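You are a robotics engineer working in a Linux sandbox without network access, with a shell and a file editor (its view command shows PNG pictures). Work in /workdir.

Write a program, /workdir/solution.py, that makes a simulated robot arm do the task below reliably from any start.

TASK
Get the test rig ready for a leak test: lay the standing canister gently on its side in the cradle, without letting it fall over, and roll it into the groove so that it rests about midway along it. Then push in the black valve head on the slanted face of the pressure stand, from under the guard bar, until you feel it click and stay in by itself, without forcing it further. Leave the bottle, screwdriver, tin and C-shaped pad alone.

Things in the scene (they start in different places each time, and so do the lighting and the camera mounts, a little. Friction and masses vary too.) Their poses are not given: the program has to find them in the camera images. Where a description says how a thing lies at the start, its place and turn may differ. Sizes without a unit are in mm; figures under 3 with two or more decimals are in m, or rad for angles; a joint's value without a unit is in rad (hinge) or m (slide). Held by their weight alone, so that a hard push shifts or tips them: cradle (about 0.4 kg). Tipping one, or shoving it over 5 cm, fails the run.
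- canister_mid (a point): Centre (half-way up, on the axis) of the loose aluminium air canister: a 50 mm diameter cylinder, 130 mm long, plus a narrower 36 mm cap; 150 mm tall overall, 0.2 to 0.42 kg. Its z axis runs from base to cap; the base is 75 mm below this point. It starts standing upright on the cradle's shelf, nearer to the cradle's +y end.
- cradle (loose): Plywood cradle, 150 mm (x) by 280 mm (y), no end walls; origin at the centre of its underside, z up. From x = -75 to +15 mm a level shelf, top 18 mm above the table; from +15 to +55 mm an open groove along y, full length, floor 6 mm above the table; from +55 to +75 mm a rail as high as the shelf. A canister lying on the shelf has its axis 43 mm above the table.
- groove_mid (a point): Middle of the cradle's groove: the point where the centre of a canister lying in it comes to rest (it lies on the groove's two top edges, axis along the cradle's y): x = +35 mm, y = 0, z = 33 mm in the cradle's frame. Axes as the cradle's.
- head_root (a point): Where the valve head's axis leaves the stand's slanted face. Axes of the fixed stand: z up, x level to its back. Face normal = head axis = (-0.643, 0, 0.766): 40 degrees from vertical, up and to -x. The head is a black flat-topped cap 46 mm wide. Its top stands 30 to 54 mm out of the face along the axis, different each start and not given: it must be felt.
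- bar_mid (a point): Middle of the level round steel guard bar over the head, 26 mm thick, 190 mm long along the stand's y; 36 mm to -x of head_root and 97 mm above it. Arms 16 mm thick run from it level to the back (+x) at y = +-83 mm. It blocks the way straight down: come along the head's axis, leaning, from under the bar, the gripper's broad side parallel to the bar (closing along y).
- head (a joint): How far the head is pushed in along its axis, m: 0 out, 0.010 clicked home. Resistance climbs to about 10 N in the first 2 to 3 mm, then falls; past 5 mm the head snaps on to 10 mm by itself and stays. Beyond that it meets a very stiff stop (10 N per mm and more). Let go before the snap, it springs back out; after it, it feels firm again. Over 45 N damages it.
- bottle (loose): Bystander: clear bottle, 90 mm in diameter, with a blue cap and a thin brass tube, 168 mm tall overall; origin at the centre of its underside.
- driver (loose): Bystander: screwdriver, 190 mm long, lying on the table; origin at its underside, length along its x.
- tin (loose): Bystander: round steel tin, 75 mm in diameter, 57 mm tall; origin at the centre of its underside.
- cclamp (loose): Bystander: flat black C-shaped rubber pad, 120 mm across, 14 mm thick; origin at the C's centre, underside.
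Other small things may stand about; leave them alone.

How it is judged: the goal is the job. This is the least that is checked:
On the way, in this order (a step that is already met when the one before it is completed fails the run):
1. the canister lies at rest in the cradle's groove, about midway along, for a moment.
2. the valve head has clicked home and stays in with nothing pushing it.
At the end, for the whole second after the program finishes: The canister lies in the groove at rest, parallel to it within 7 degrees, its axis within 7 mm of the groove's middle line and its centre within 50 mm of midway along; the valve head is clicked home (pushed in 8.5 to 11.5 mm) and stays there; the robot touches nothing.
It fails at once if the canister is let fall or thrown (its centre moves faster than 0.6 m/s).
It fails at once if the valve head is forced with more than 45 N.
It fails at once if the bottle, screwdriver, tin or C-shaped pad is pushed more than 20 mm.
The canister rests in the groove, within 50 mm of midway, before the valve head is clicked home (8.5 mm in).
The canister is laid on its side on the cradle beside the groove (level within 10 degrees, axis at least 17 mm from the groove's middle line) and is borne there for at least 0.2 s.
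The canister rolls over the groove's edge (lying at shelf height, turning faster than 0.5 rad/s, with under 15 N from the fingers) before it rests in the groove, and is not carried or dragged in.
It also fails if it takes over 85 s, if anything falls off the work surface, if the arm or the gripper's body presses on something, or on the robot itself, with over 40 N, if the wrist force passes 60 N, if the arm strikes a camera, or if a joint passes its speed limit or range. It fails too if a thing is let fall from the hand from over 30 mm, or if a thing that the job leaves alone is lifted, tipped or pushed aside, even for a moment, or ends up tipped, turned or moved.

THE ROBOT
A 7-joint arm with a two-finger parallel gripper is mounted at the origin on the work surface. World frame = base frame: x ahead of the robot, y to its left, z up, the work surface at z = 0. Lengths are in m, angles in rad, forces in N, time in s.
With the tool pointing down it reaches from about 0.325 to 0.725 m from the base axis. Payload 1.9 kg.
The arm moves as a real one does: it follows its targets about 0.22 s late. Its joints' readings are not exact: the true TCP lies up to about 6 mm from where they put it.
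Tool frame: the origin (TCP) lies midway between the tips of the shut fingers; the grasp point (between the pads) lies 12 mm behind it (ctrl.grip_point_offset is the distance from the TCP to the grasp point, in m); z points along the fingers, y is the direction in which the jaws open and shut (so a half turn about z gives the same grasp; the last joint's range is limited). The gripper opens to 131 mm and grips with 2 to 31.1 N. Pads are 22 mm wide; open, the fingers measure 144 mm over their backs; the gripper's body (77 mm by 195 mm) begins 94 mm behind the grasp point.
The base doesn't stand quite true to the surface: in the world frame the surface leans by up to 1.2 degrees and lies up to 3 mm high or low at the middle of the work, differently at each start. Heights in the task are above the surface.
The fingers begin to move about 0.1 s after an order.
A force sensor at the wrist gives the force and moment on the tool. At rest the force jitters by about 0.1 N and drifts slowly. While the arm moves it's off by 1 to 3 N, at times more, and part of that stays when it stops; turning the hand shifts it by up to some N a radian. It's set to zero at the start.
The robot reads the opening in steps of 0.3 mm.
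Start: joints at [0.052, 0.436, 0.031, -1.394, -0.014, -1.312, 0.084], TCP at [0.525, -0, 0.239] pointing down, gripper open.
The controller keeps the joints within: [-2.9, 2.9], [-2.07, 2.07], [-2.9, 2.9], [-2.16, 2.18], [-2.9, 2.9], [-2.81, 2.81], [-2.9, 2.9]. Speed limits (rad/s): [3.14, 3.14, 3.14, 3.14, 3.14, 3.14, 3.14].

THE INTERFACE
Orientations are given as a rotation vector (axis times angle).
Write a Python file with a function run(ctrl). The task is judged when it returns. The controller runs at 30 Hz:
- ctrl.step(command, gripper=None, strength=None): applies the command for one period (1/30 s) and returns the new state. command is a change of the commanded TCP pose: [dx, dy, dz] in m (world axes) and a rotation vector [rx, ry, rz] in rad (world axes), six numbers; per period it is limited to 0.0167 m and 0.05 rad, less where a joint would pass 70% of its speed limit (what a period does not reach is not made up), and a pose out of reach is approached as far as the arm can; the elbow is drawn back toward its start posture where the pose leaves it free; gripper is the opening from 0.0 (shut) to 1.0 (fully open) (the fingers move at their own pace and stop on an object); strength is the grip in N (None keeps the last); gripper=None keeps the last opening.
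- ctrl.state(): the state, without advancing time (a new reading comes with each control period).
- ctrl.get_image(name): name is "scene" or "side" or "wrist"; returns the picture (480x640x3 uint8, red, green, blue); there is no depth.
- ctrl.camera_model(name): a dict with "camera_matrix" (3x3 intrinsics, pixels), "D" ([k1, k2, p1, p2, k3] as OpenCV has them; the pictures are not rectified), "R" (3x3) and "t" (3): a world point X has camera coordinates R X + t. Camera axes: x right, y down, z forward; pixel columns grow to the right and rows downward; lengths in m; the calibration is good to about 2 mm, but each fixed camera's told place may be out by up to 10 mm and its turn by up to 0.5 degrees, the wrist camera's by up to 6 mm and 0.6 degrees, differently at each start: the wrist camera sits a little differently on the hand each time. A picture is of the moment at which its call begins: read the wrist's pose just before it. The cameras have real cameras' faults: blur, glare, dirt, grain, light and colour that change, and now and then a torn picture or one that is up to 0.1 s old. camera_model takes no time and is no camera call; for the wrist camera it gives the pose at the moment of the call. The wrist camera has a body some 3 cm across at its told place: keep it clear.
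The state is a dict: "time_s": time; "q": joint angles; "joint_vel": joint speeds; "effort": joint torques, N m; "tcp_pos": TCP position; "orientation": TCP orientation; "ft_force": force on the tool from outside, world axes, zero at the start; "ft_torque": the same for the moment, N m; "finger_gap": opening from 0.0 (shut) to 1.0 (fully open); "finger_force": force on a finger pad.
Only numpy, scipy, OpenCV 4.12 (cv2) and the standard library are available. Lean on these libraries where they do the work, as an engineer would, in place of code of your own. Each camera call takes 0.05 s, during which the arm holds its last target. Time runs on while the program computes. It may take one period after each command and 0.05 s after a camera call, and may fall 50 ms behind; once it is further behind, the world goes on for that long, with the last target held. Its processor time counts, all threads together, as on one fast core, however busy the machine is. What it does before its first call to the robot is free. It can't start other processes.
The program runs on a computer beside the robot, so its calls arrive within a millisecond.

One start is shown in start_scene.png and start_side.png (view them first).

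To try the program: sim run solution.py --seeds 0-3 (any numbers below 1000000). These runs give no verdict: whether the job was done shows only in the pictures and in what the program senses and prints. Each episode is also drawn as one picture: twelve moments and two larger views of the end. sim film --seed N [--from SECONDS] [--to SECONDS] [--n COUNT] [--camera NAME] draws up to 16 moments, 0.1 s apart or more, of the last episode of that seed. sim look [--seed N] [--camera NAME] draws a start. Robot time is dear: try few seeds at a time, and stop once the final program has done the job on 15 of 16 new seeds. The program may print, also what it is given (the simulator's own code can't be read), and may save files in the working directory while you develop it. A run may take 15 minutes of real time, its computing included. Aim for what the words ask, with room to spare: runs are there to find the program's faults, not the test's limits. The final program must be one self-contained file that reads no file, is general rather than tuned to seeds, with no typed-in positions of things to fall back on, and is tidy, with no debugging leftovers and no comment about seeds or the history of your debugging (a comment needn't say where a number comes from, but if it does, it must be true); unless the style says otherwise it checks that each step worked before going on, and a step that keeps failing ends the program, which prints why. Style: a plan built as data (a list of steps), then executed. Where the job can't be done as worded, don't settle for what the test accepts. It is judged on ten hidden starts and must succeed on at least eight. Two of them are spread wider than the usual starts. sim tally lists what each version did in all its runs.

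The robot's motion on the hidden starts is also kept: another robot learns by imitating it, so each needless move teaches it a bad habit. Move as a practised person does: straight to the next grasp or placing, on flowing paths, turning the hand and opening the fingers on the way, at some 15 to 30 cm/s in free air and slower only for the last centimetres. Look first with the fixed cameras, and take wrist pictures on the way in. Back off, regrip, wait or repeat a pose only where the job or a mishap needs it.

```bash
cd /workdir; ls -la; sim --help; nproc; python3 -V
```

View /workdir/start_scene.png

View /workdir/start_side.png

```text
total 700
drwxr-xr-x  3 agent agent   4096 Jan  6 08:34 .
drwxr-xr-x 23 root  root    4096 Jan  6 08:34 ..
drwxr-xr-x  2 agent agent   4096 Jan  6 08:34 pics
-rw-r--r--  1 agent agent 349653 Jan  1  1970 start_scene.png
-rw-r--r--  1 agent agent 349147 Jan  1  1970 start_side.png
usage: sim [-h] {run,look,film,tally} ...

positional arguments:
  {run,look,film,tally}

options:
  -h, --help            show this help message and exit
4
Python 3.13.15
```

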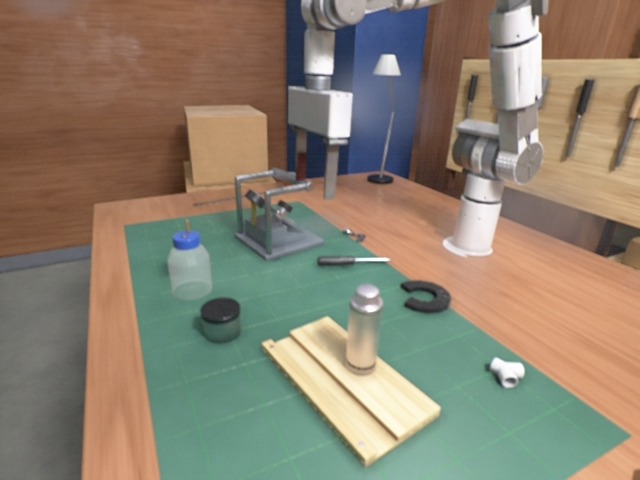

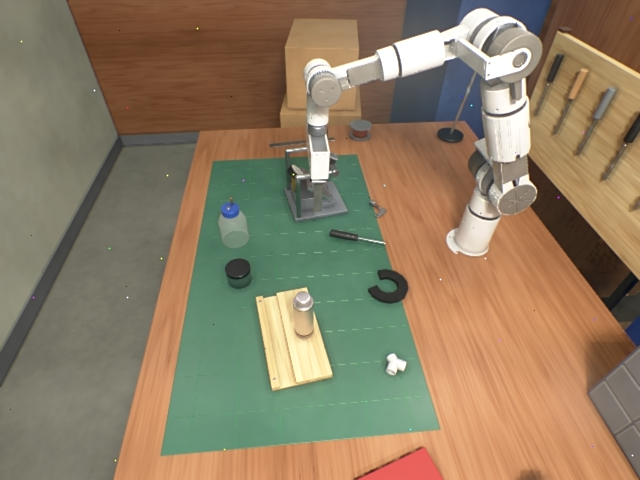

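```bash
cd /workdir; for c in run look film tally; do sim $c --help; done; ls pics; sim look --seed 1; sim look --seed 2 --camera wrist
```

```text
usage: sim run [-h] [--seeds SEEDS] [--film] program

positional arguments:
  program

options:
  -h, --help     show this help message and exit
  --seeds SEEDS
  --film
usage: sim look [-h] [--seed SEED] [--camera CAMERA]

options:
  -h, --help       show this help message and exit
  --seed SEED
  --camera CAMERA
usage: sim film [-h] [--seed SEED] [--from START] [--to STOP] [--n N]
                [--camera CAMERA]

options:
  -h, --help       show this help message and exit
  --seed SEED
  --from START
  --to STOP
  --n N
  --camera CAMERA
usage: sim tally [-h] [program]

positional arguments:
  program

options:
  -h, --help  show this help message and exit
picture: /workdir/pics/look_1.png
picture: /workdir/pics/look_2.png
```

View /workdir/pics/look_1.png

View /workdir/pics/look_2.png

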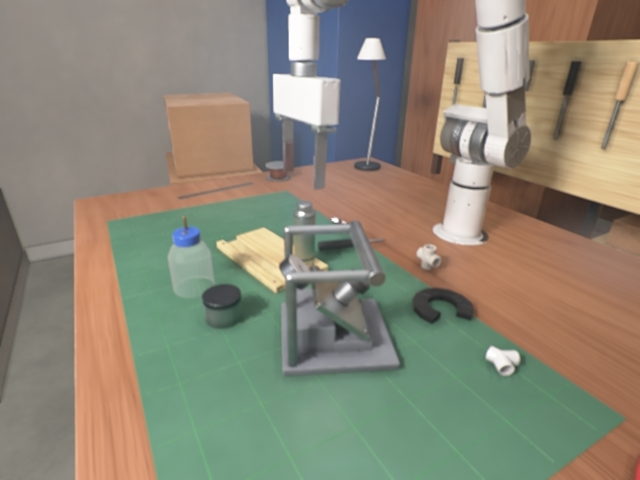

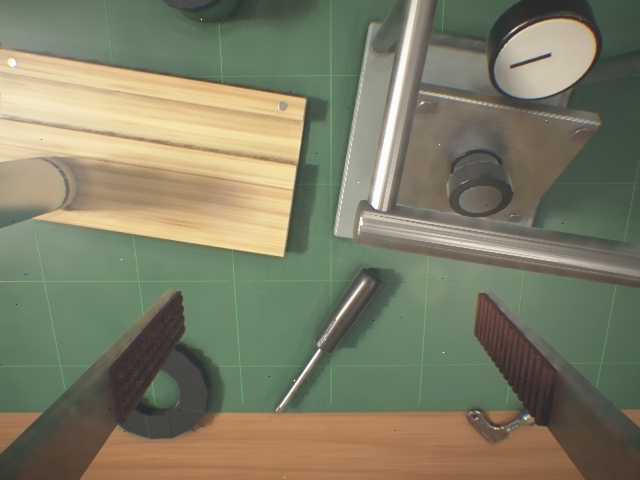

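```bash
cd /workdir; mkdir -p data; cat > cap.py <<'E'
import numpy as np, pickle, os, time
def run(ctrl):
    d={}
    for n in ("scene","side","wrist"):
        d[n]=dict(model=ctrl.camera_model(n),imgs=[ctrl.get_image(n) for _ in range(3)])
    d['state']=ctrl.state()
    k=len(os.listdir('/workdir/data'))
    pickle.dump(d,open('/workdir/data/c%d_%d.pkl'%(time.time_ns(),os.getpid()),'wb'))
    np.set_printoptions(precision=4,suppress=True)
    print(d['state']); print([a for a in dir(ctrl) if a[0]!='_'], ctrl.grip_point_offset)
    for n in ("scene","side","wrist"):
        m=d[n]['model']; print(n,m, -np.array(m['R']).T@m['t'])
E
time sim run cap.py --seeds 0; ls data pics
```

```text
seed 0: ran (1.75 s)
  peaks (forces smoothed over 0.04 s; joint_speed as a share of its limit): {'wrist_N': 0.06, 'joint_speed': 0.0}
  printed:
    {'time_s': 0.45, 'q': array([ 0.0518,  0.4357,  0.0328, -1.3999, -0.0118, -1.3125,  0.0837]), 'joint_vel': array([ 0.001 , -0.0008,  0.0005, -0.    ,  0.0014,  0.0007,  0.0002]), 'effort': array([ -0.2634, -25.7934,  -1.7512,   8.7562,  -0.6578,   0.0222,
            -0.0028]), 'tcp_pos': array([0.5224, 0.0012, 0.2362]), 'orientation': array([-3.1397, -0.0016,  0.0101]), 'ft_force': array([ 0.0953, -0.2364,  0.1527]), 'ft_torque': array([-0.0094,  0.0093, -0.0016]), 'finger_force': 0.0, 'finger_gap': 0.9993903368388966}
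    ['Unreachable', 'camera_model', 'get_image', 'grip_point_offset', 'state', 'step'] 0.0115
    scene {'camera_matrix': array([[393.66,   0.  , 311.07],
           [  0.  , 392.64, 241.75],
           [  0.  ,   0.  ,   1.  ]]), 'D': array([-0.0514,  0.0538, -0.0002,  0.0007, -0.0175]), 'R': array([[-0.8873,  0.4609,  0.017 ],
           [ 0.2061,  0.4291, -0.8794],
           [-0.4126, -0.7768, -0.4758]]), 't': array([ 0.4473, -0.0224,  1.1721])} [0.8851 0.714  0.5304]
    side {'camera_matrix': array([[392.58,   0.  , 317.79],
           [  0.  , 392.03, 239.69],
           [  0.  ,   0.  ,   1.  ]]), 'D': array([-0.0553,  0.0612, -0.0003,  0.0012, -0.0208]), 'R': array([[-0.9981,  0.0582,  0.02  ],
           [ 0.0262,  0.6955, -0.718 ],
           [-0.0557, -0.7161, -0.6958]]), 't': array([0.5406, 0.0517, 1.2822])} [0.6097 0.8507 0.9184]
    wrist {'camera_matrix': array([[432.09,   0.  , 322.49],
           [  0.  , 431.62, 238.81],
           [  0.  ,   0.  ,   1.  ]]), 'D': array([-0.055 ,  0.063 , -0.001 ,  0.0001, -0.0207]), 'R': array([[ 0.0005, -1.    , -0.0021],
           [-0.9631, -0.001 ,  0.2691],
           [-0.2691,  0.0019, -0.9631]]), 't': array([0.0037, 0.4673, 0.5603])} [0.6008 0.0031 0.4139]
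1 run
data:
c1799224691127198580_1008.pkl

pics:
look_1.png
look_2.png

real	0m4.948s
user	0m0.019s
sys	0m0.011s
```

```bash
cd /workdir; rm data/*; for s in $(seq 0 15); do sim run cap.py --seeds $s >/dev/null; mv data/c1*.pkl data/s$s.pkl; done; ls data pics
cat > mont.py <<'E'
import pickle,cv2,numpy as np
for n in ("scene","side","wrist"):
  for h in (0,1):
    ims=[pickle.load(open(f'data/s{s}.pkl','rb'))[n]['imgs'][0][...,::-1] for s in range(h*8,h*8+8)]
    ims.append(ims[0]*0)
    cv2.imwrite(f'pics/m_{n}{h}.png',np.vstack([np.hstack(ims[i*3:i*3+3]) for i in range(3)]))
E
python3 mont.py
```

View /workdir/pics/m_side0.png

View /workdir/pics/m_scene0.png

View /workdir/pics/m_wrist0.png

```text
data:
s0.pkl
s1.pkl
s10.pkl
s11.pkl
s12.pkl
s13.pkl
s14.pkl
s15.pkl
s2.pkl
s3.pkl
s4.pkl
s5.pkl
s6.pkl
s7.pkl
s8.pkl
s9.pkl

pics:
look_1.png
look_2.png
```

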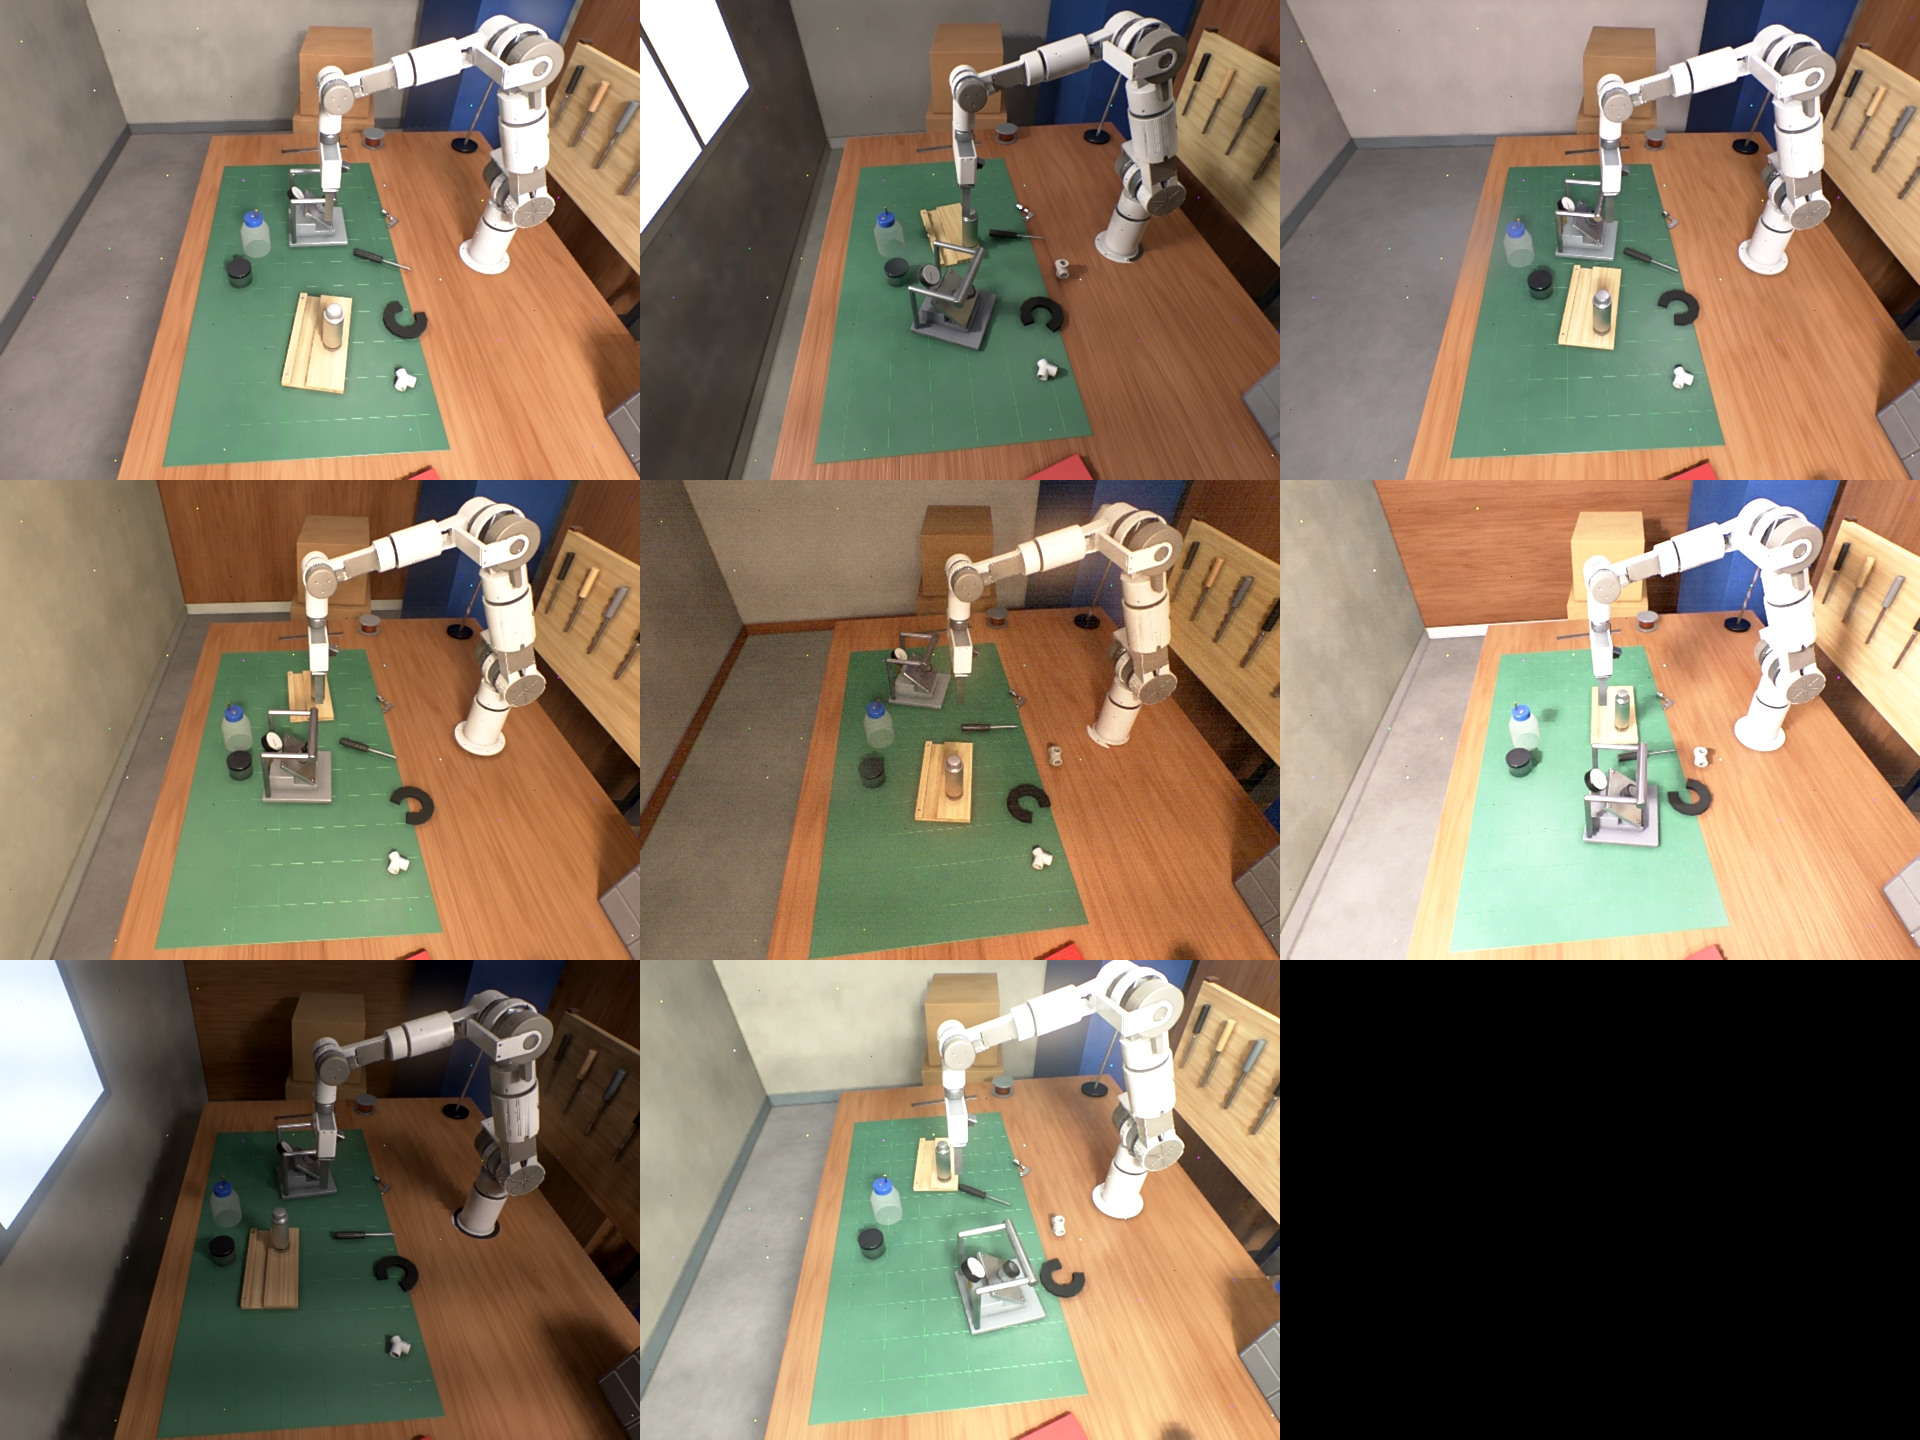

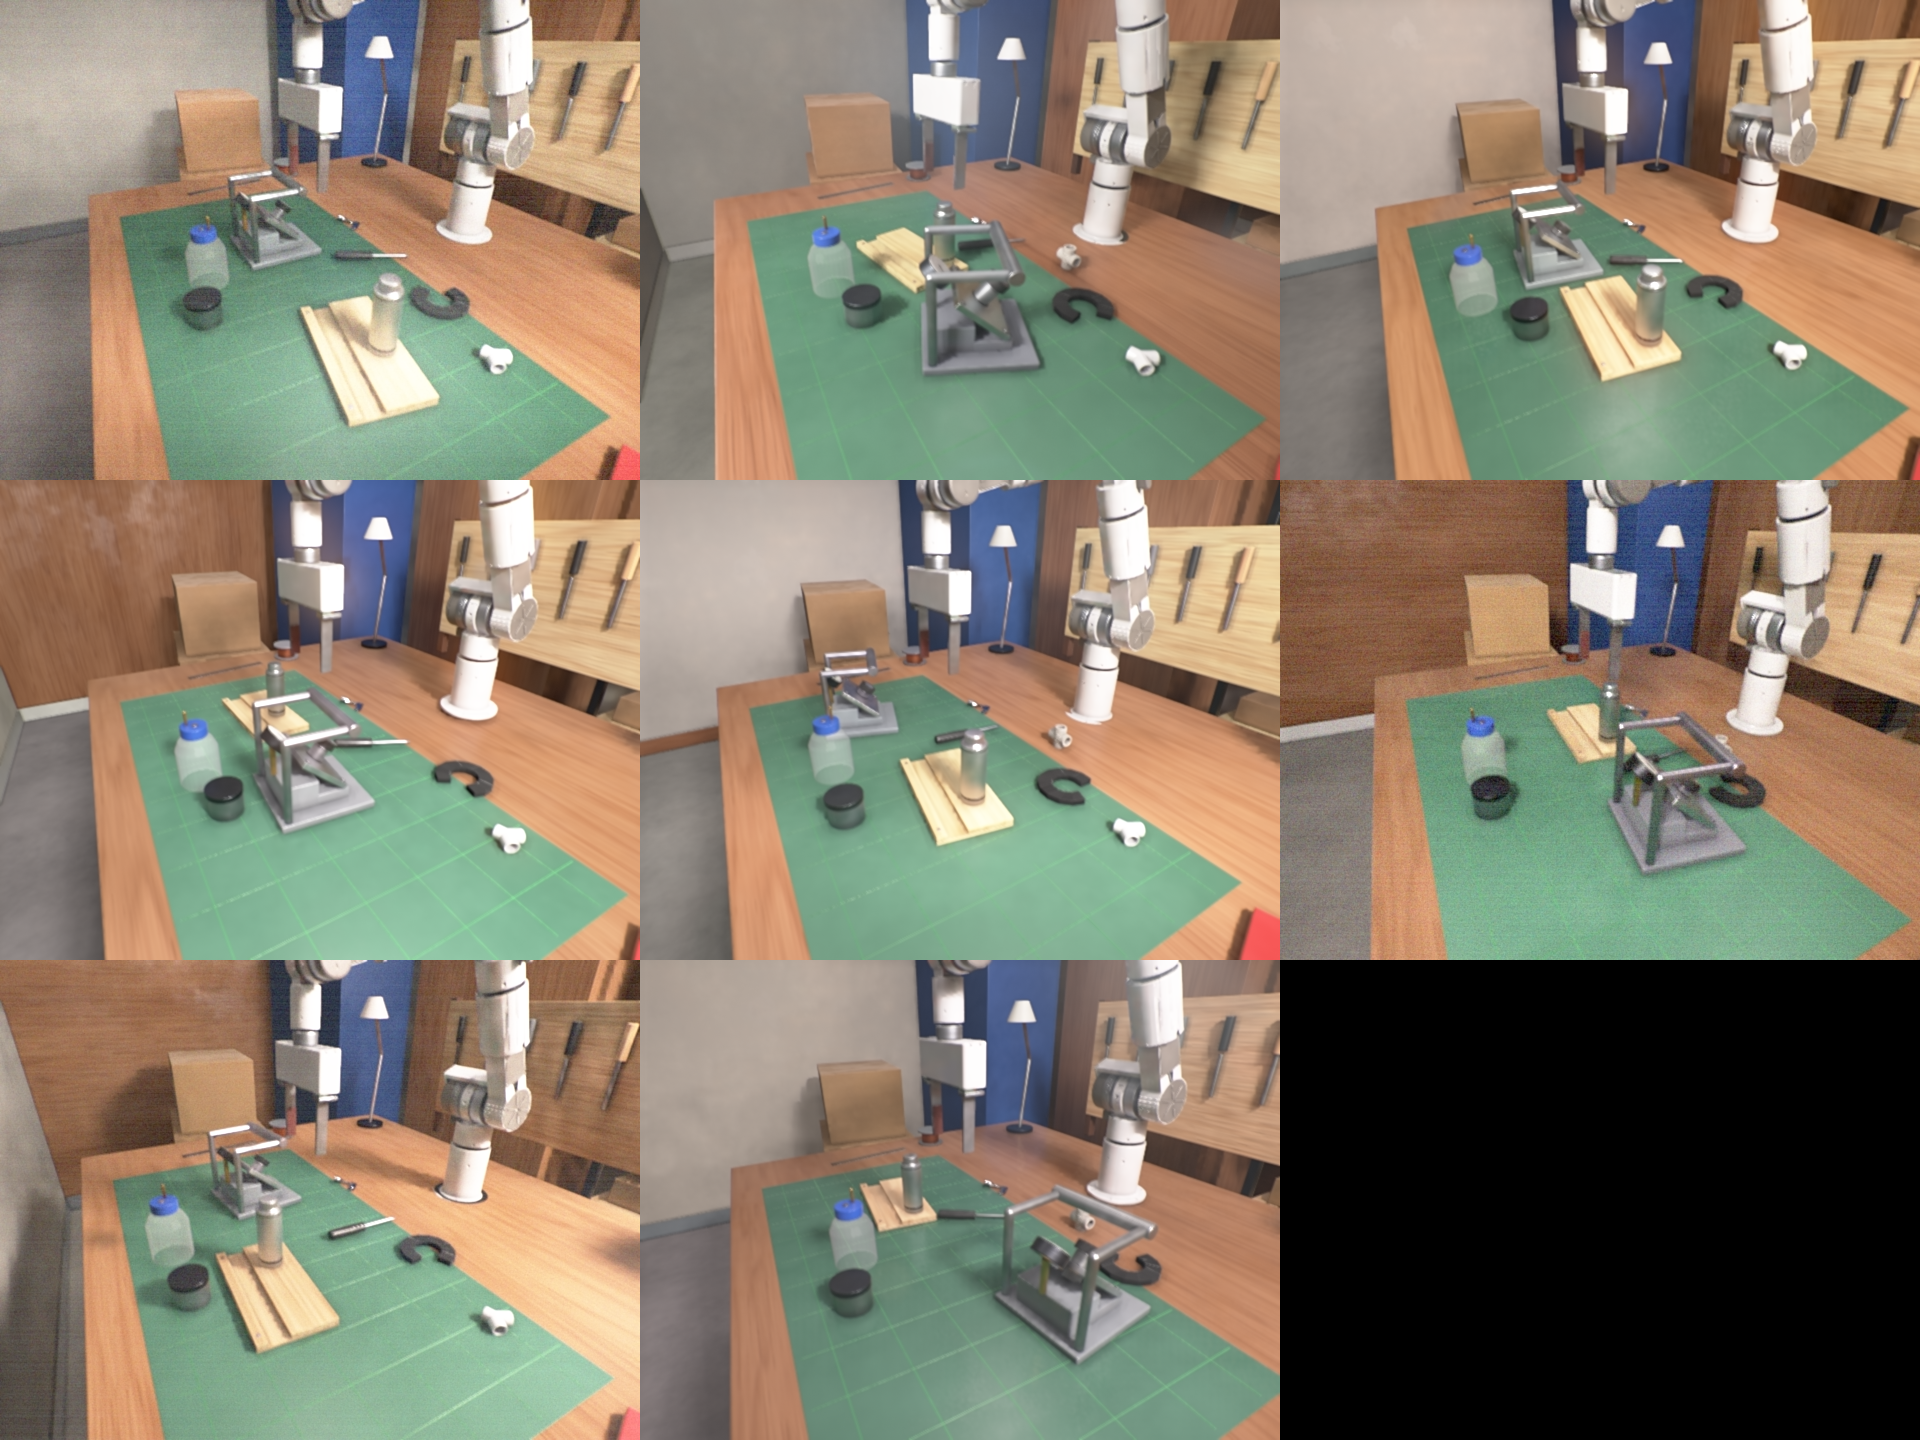

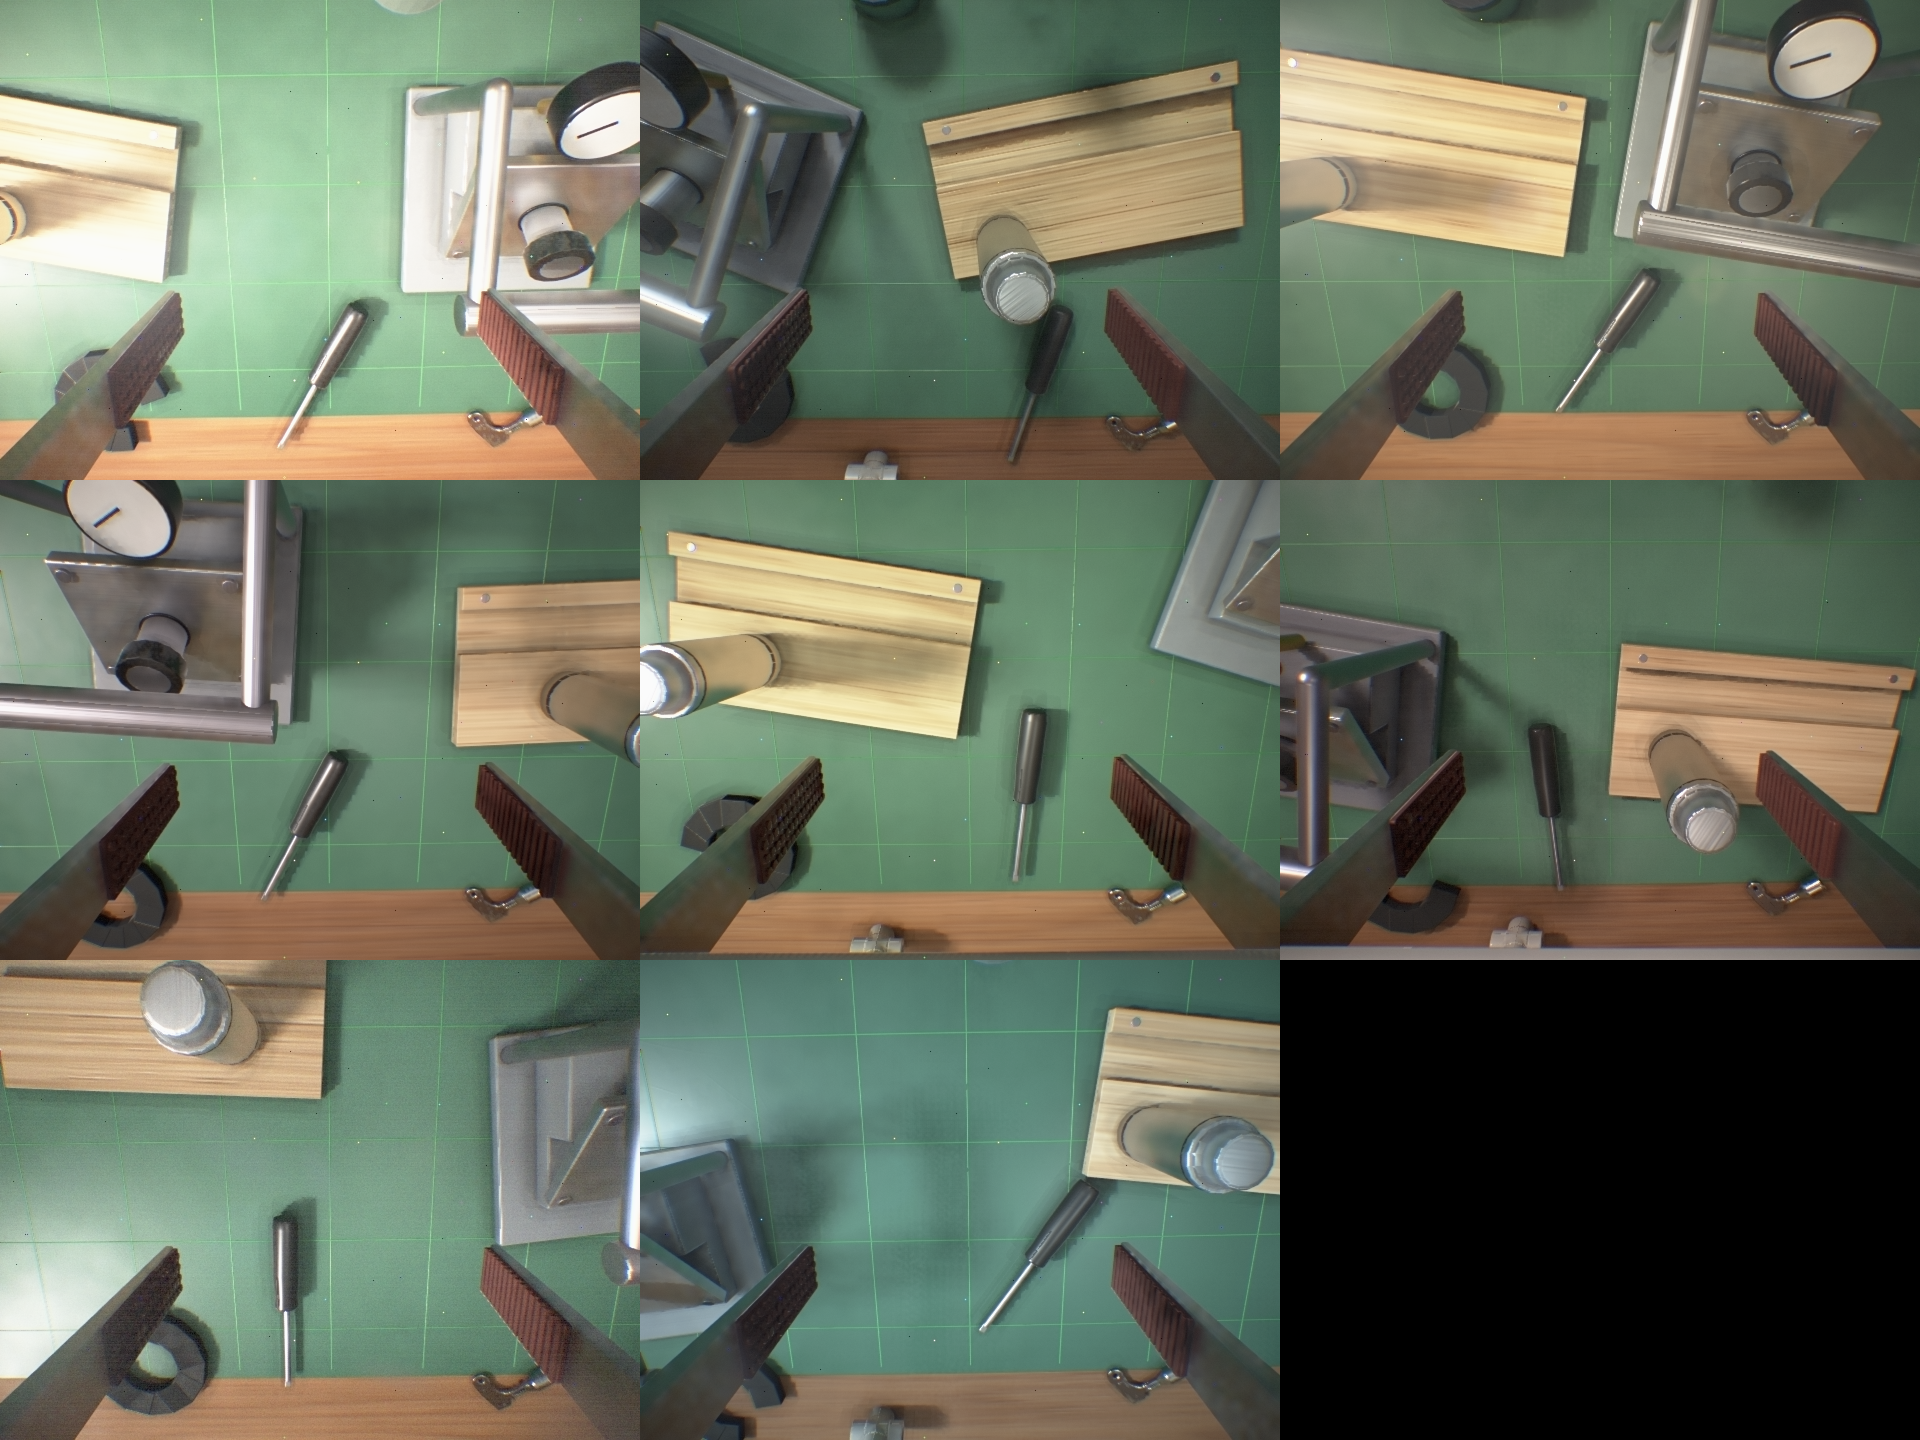

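View /workdir/pics/m_side1.png

View /workdir/pics/m_scene1.png

View /workdir/pics/m_wrist1.png

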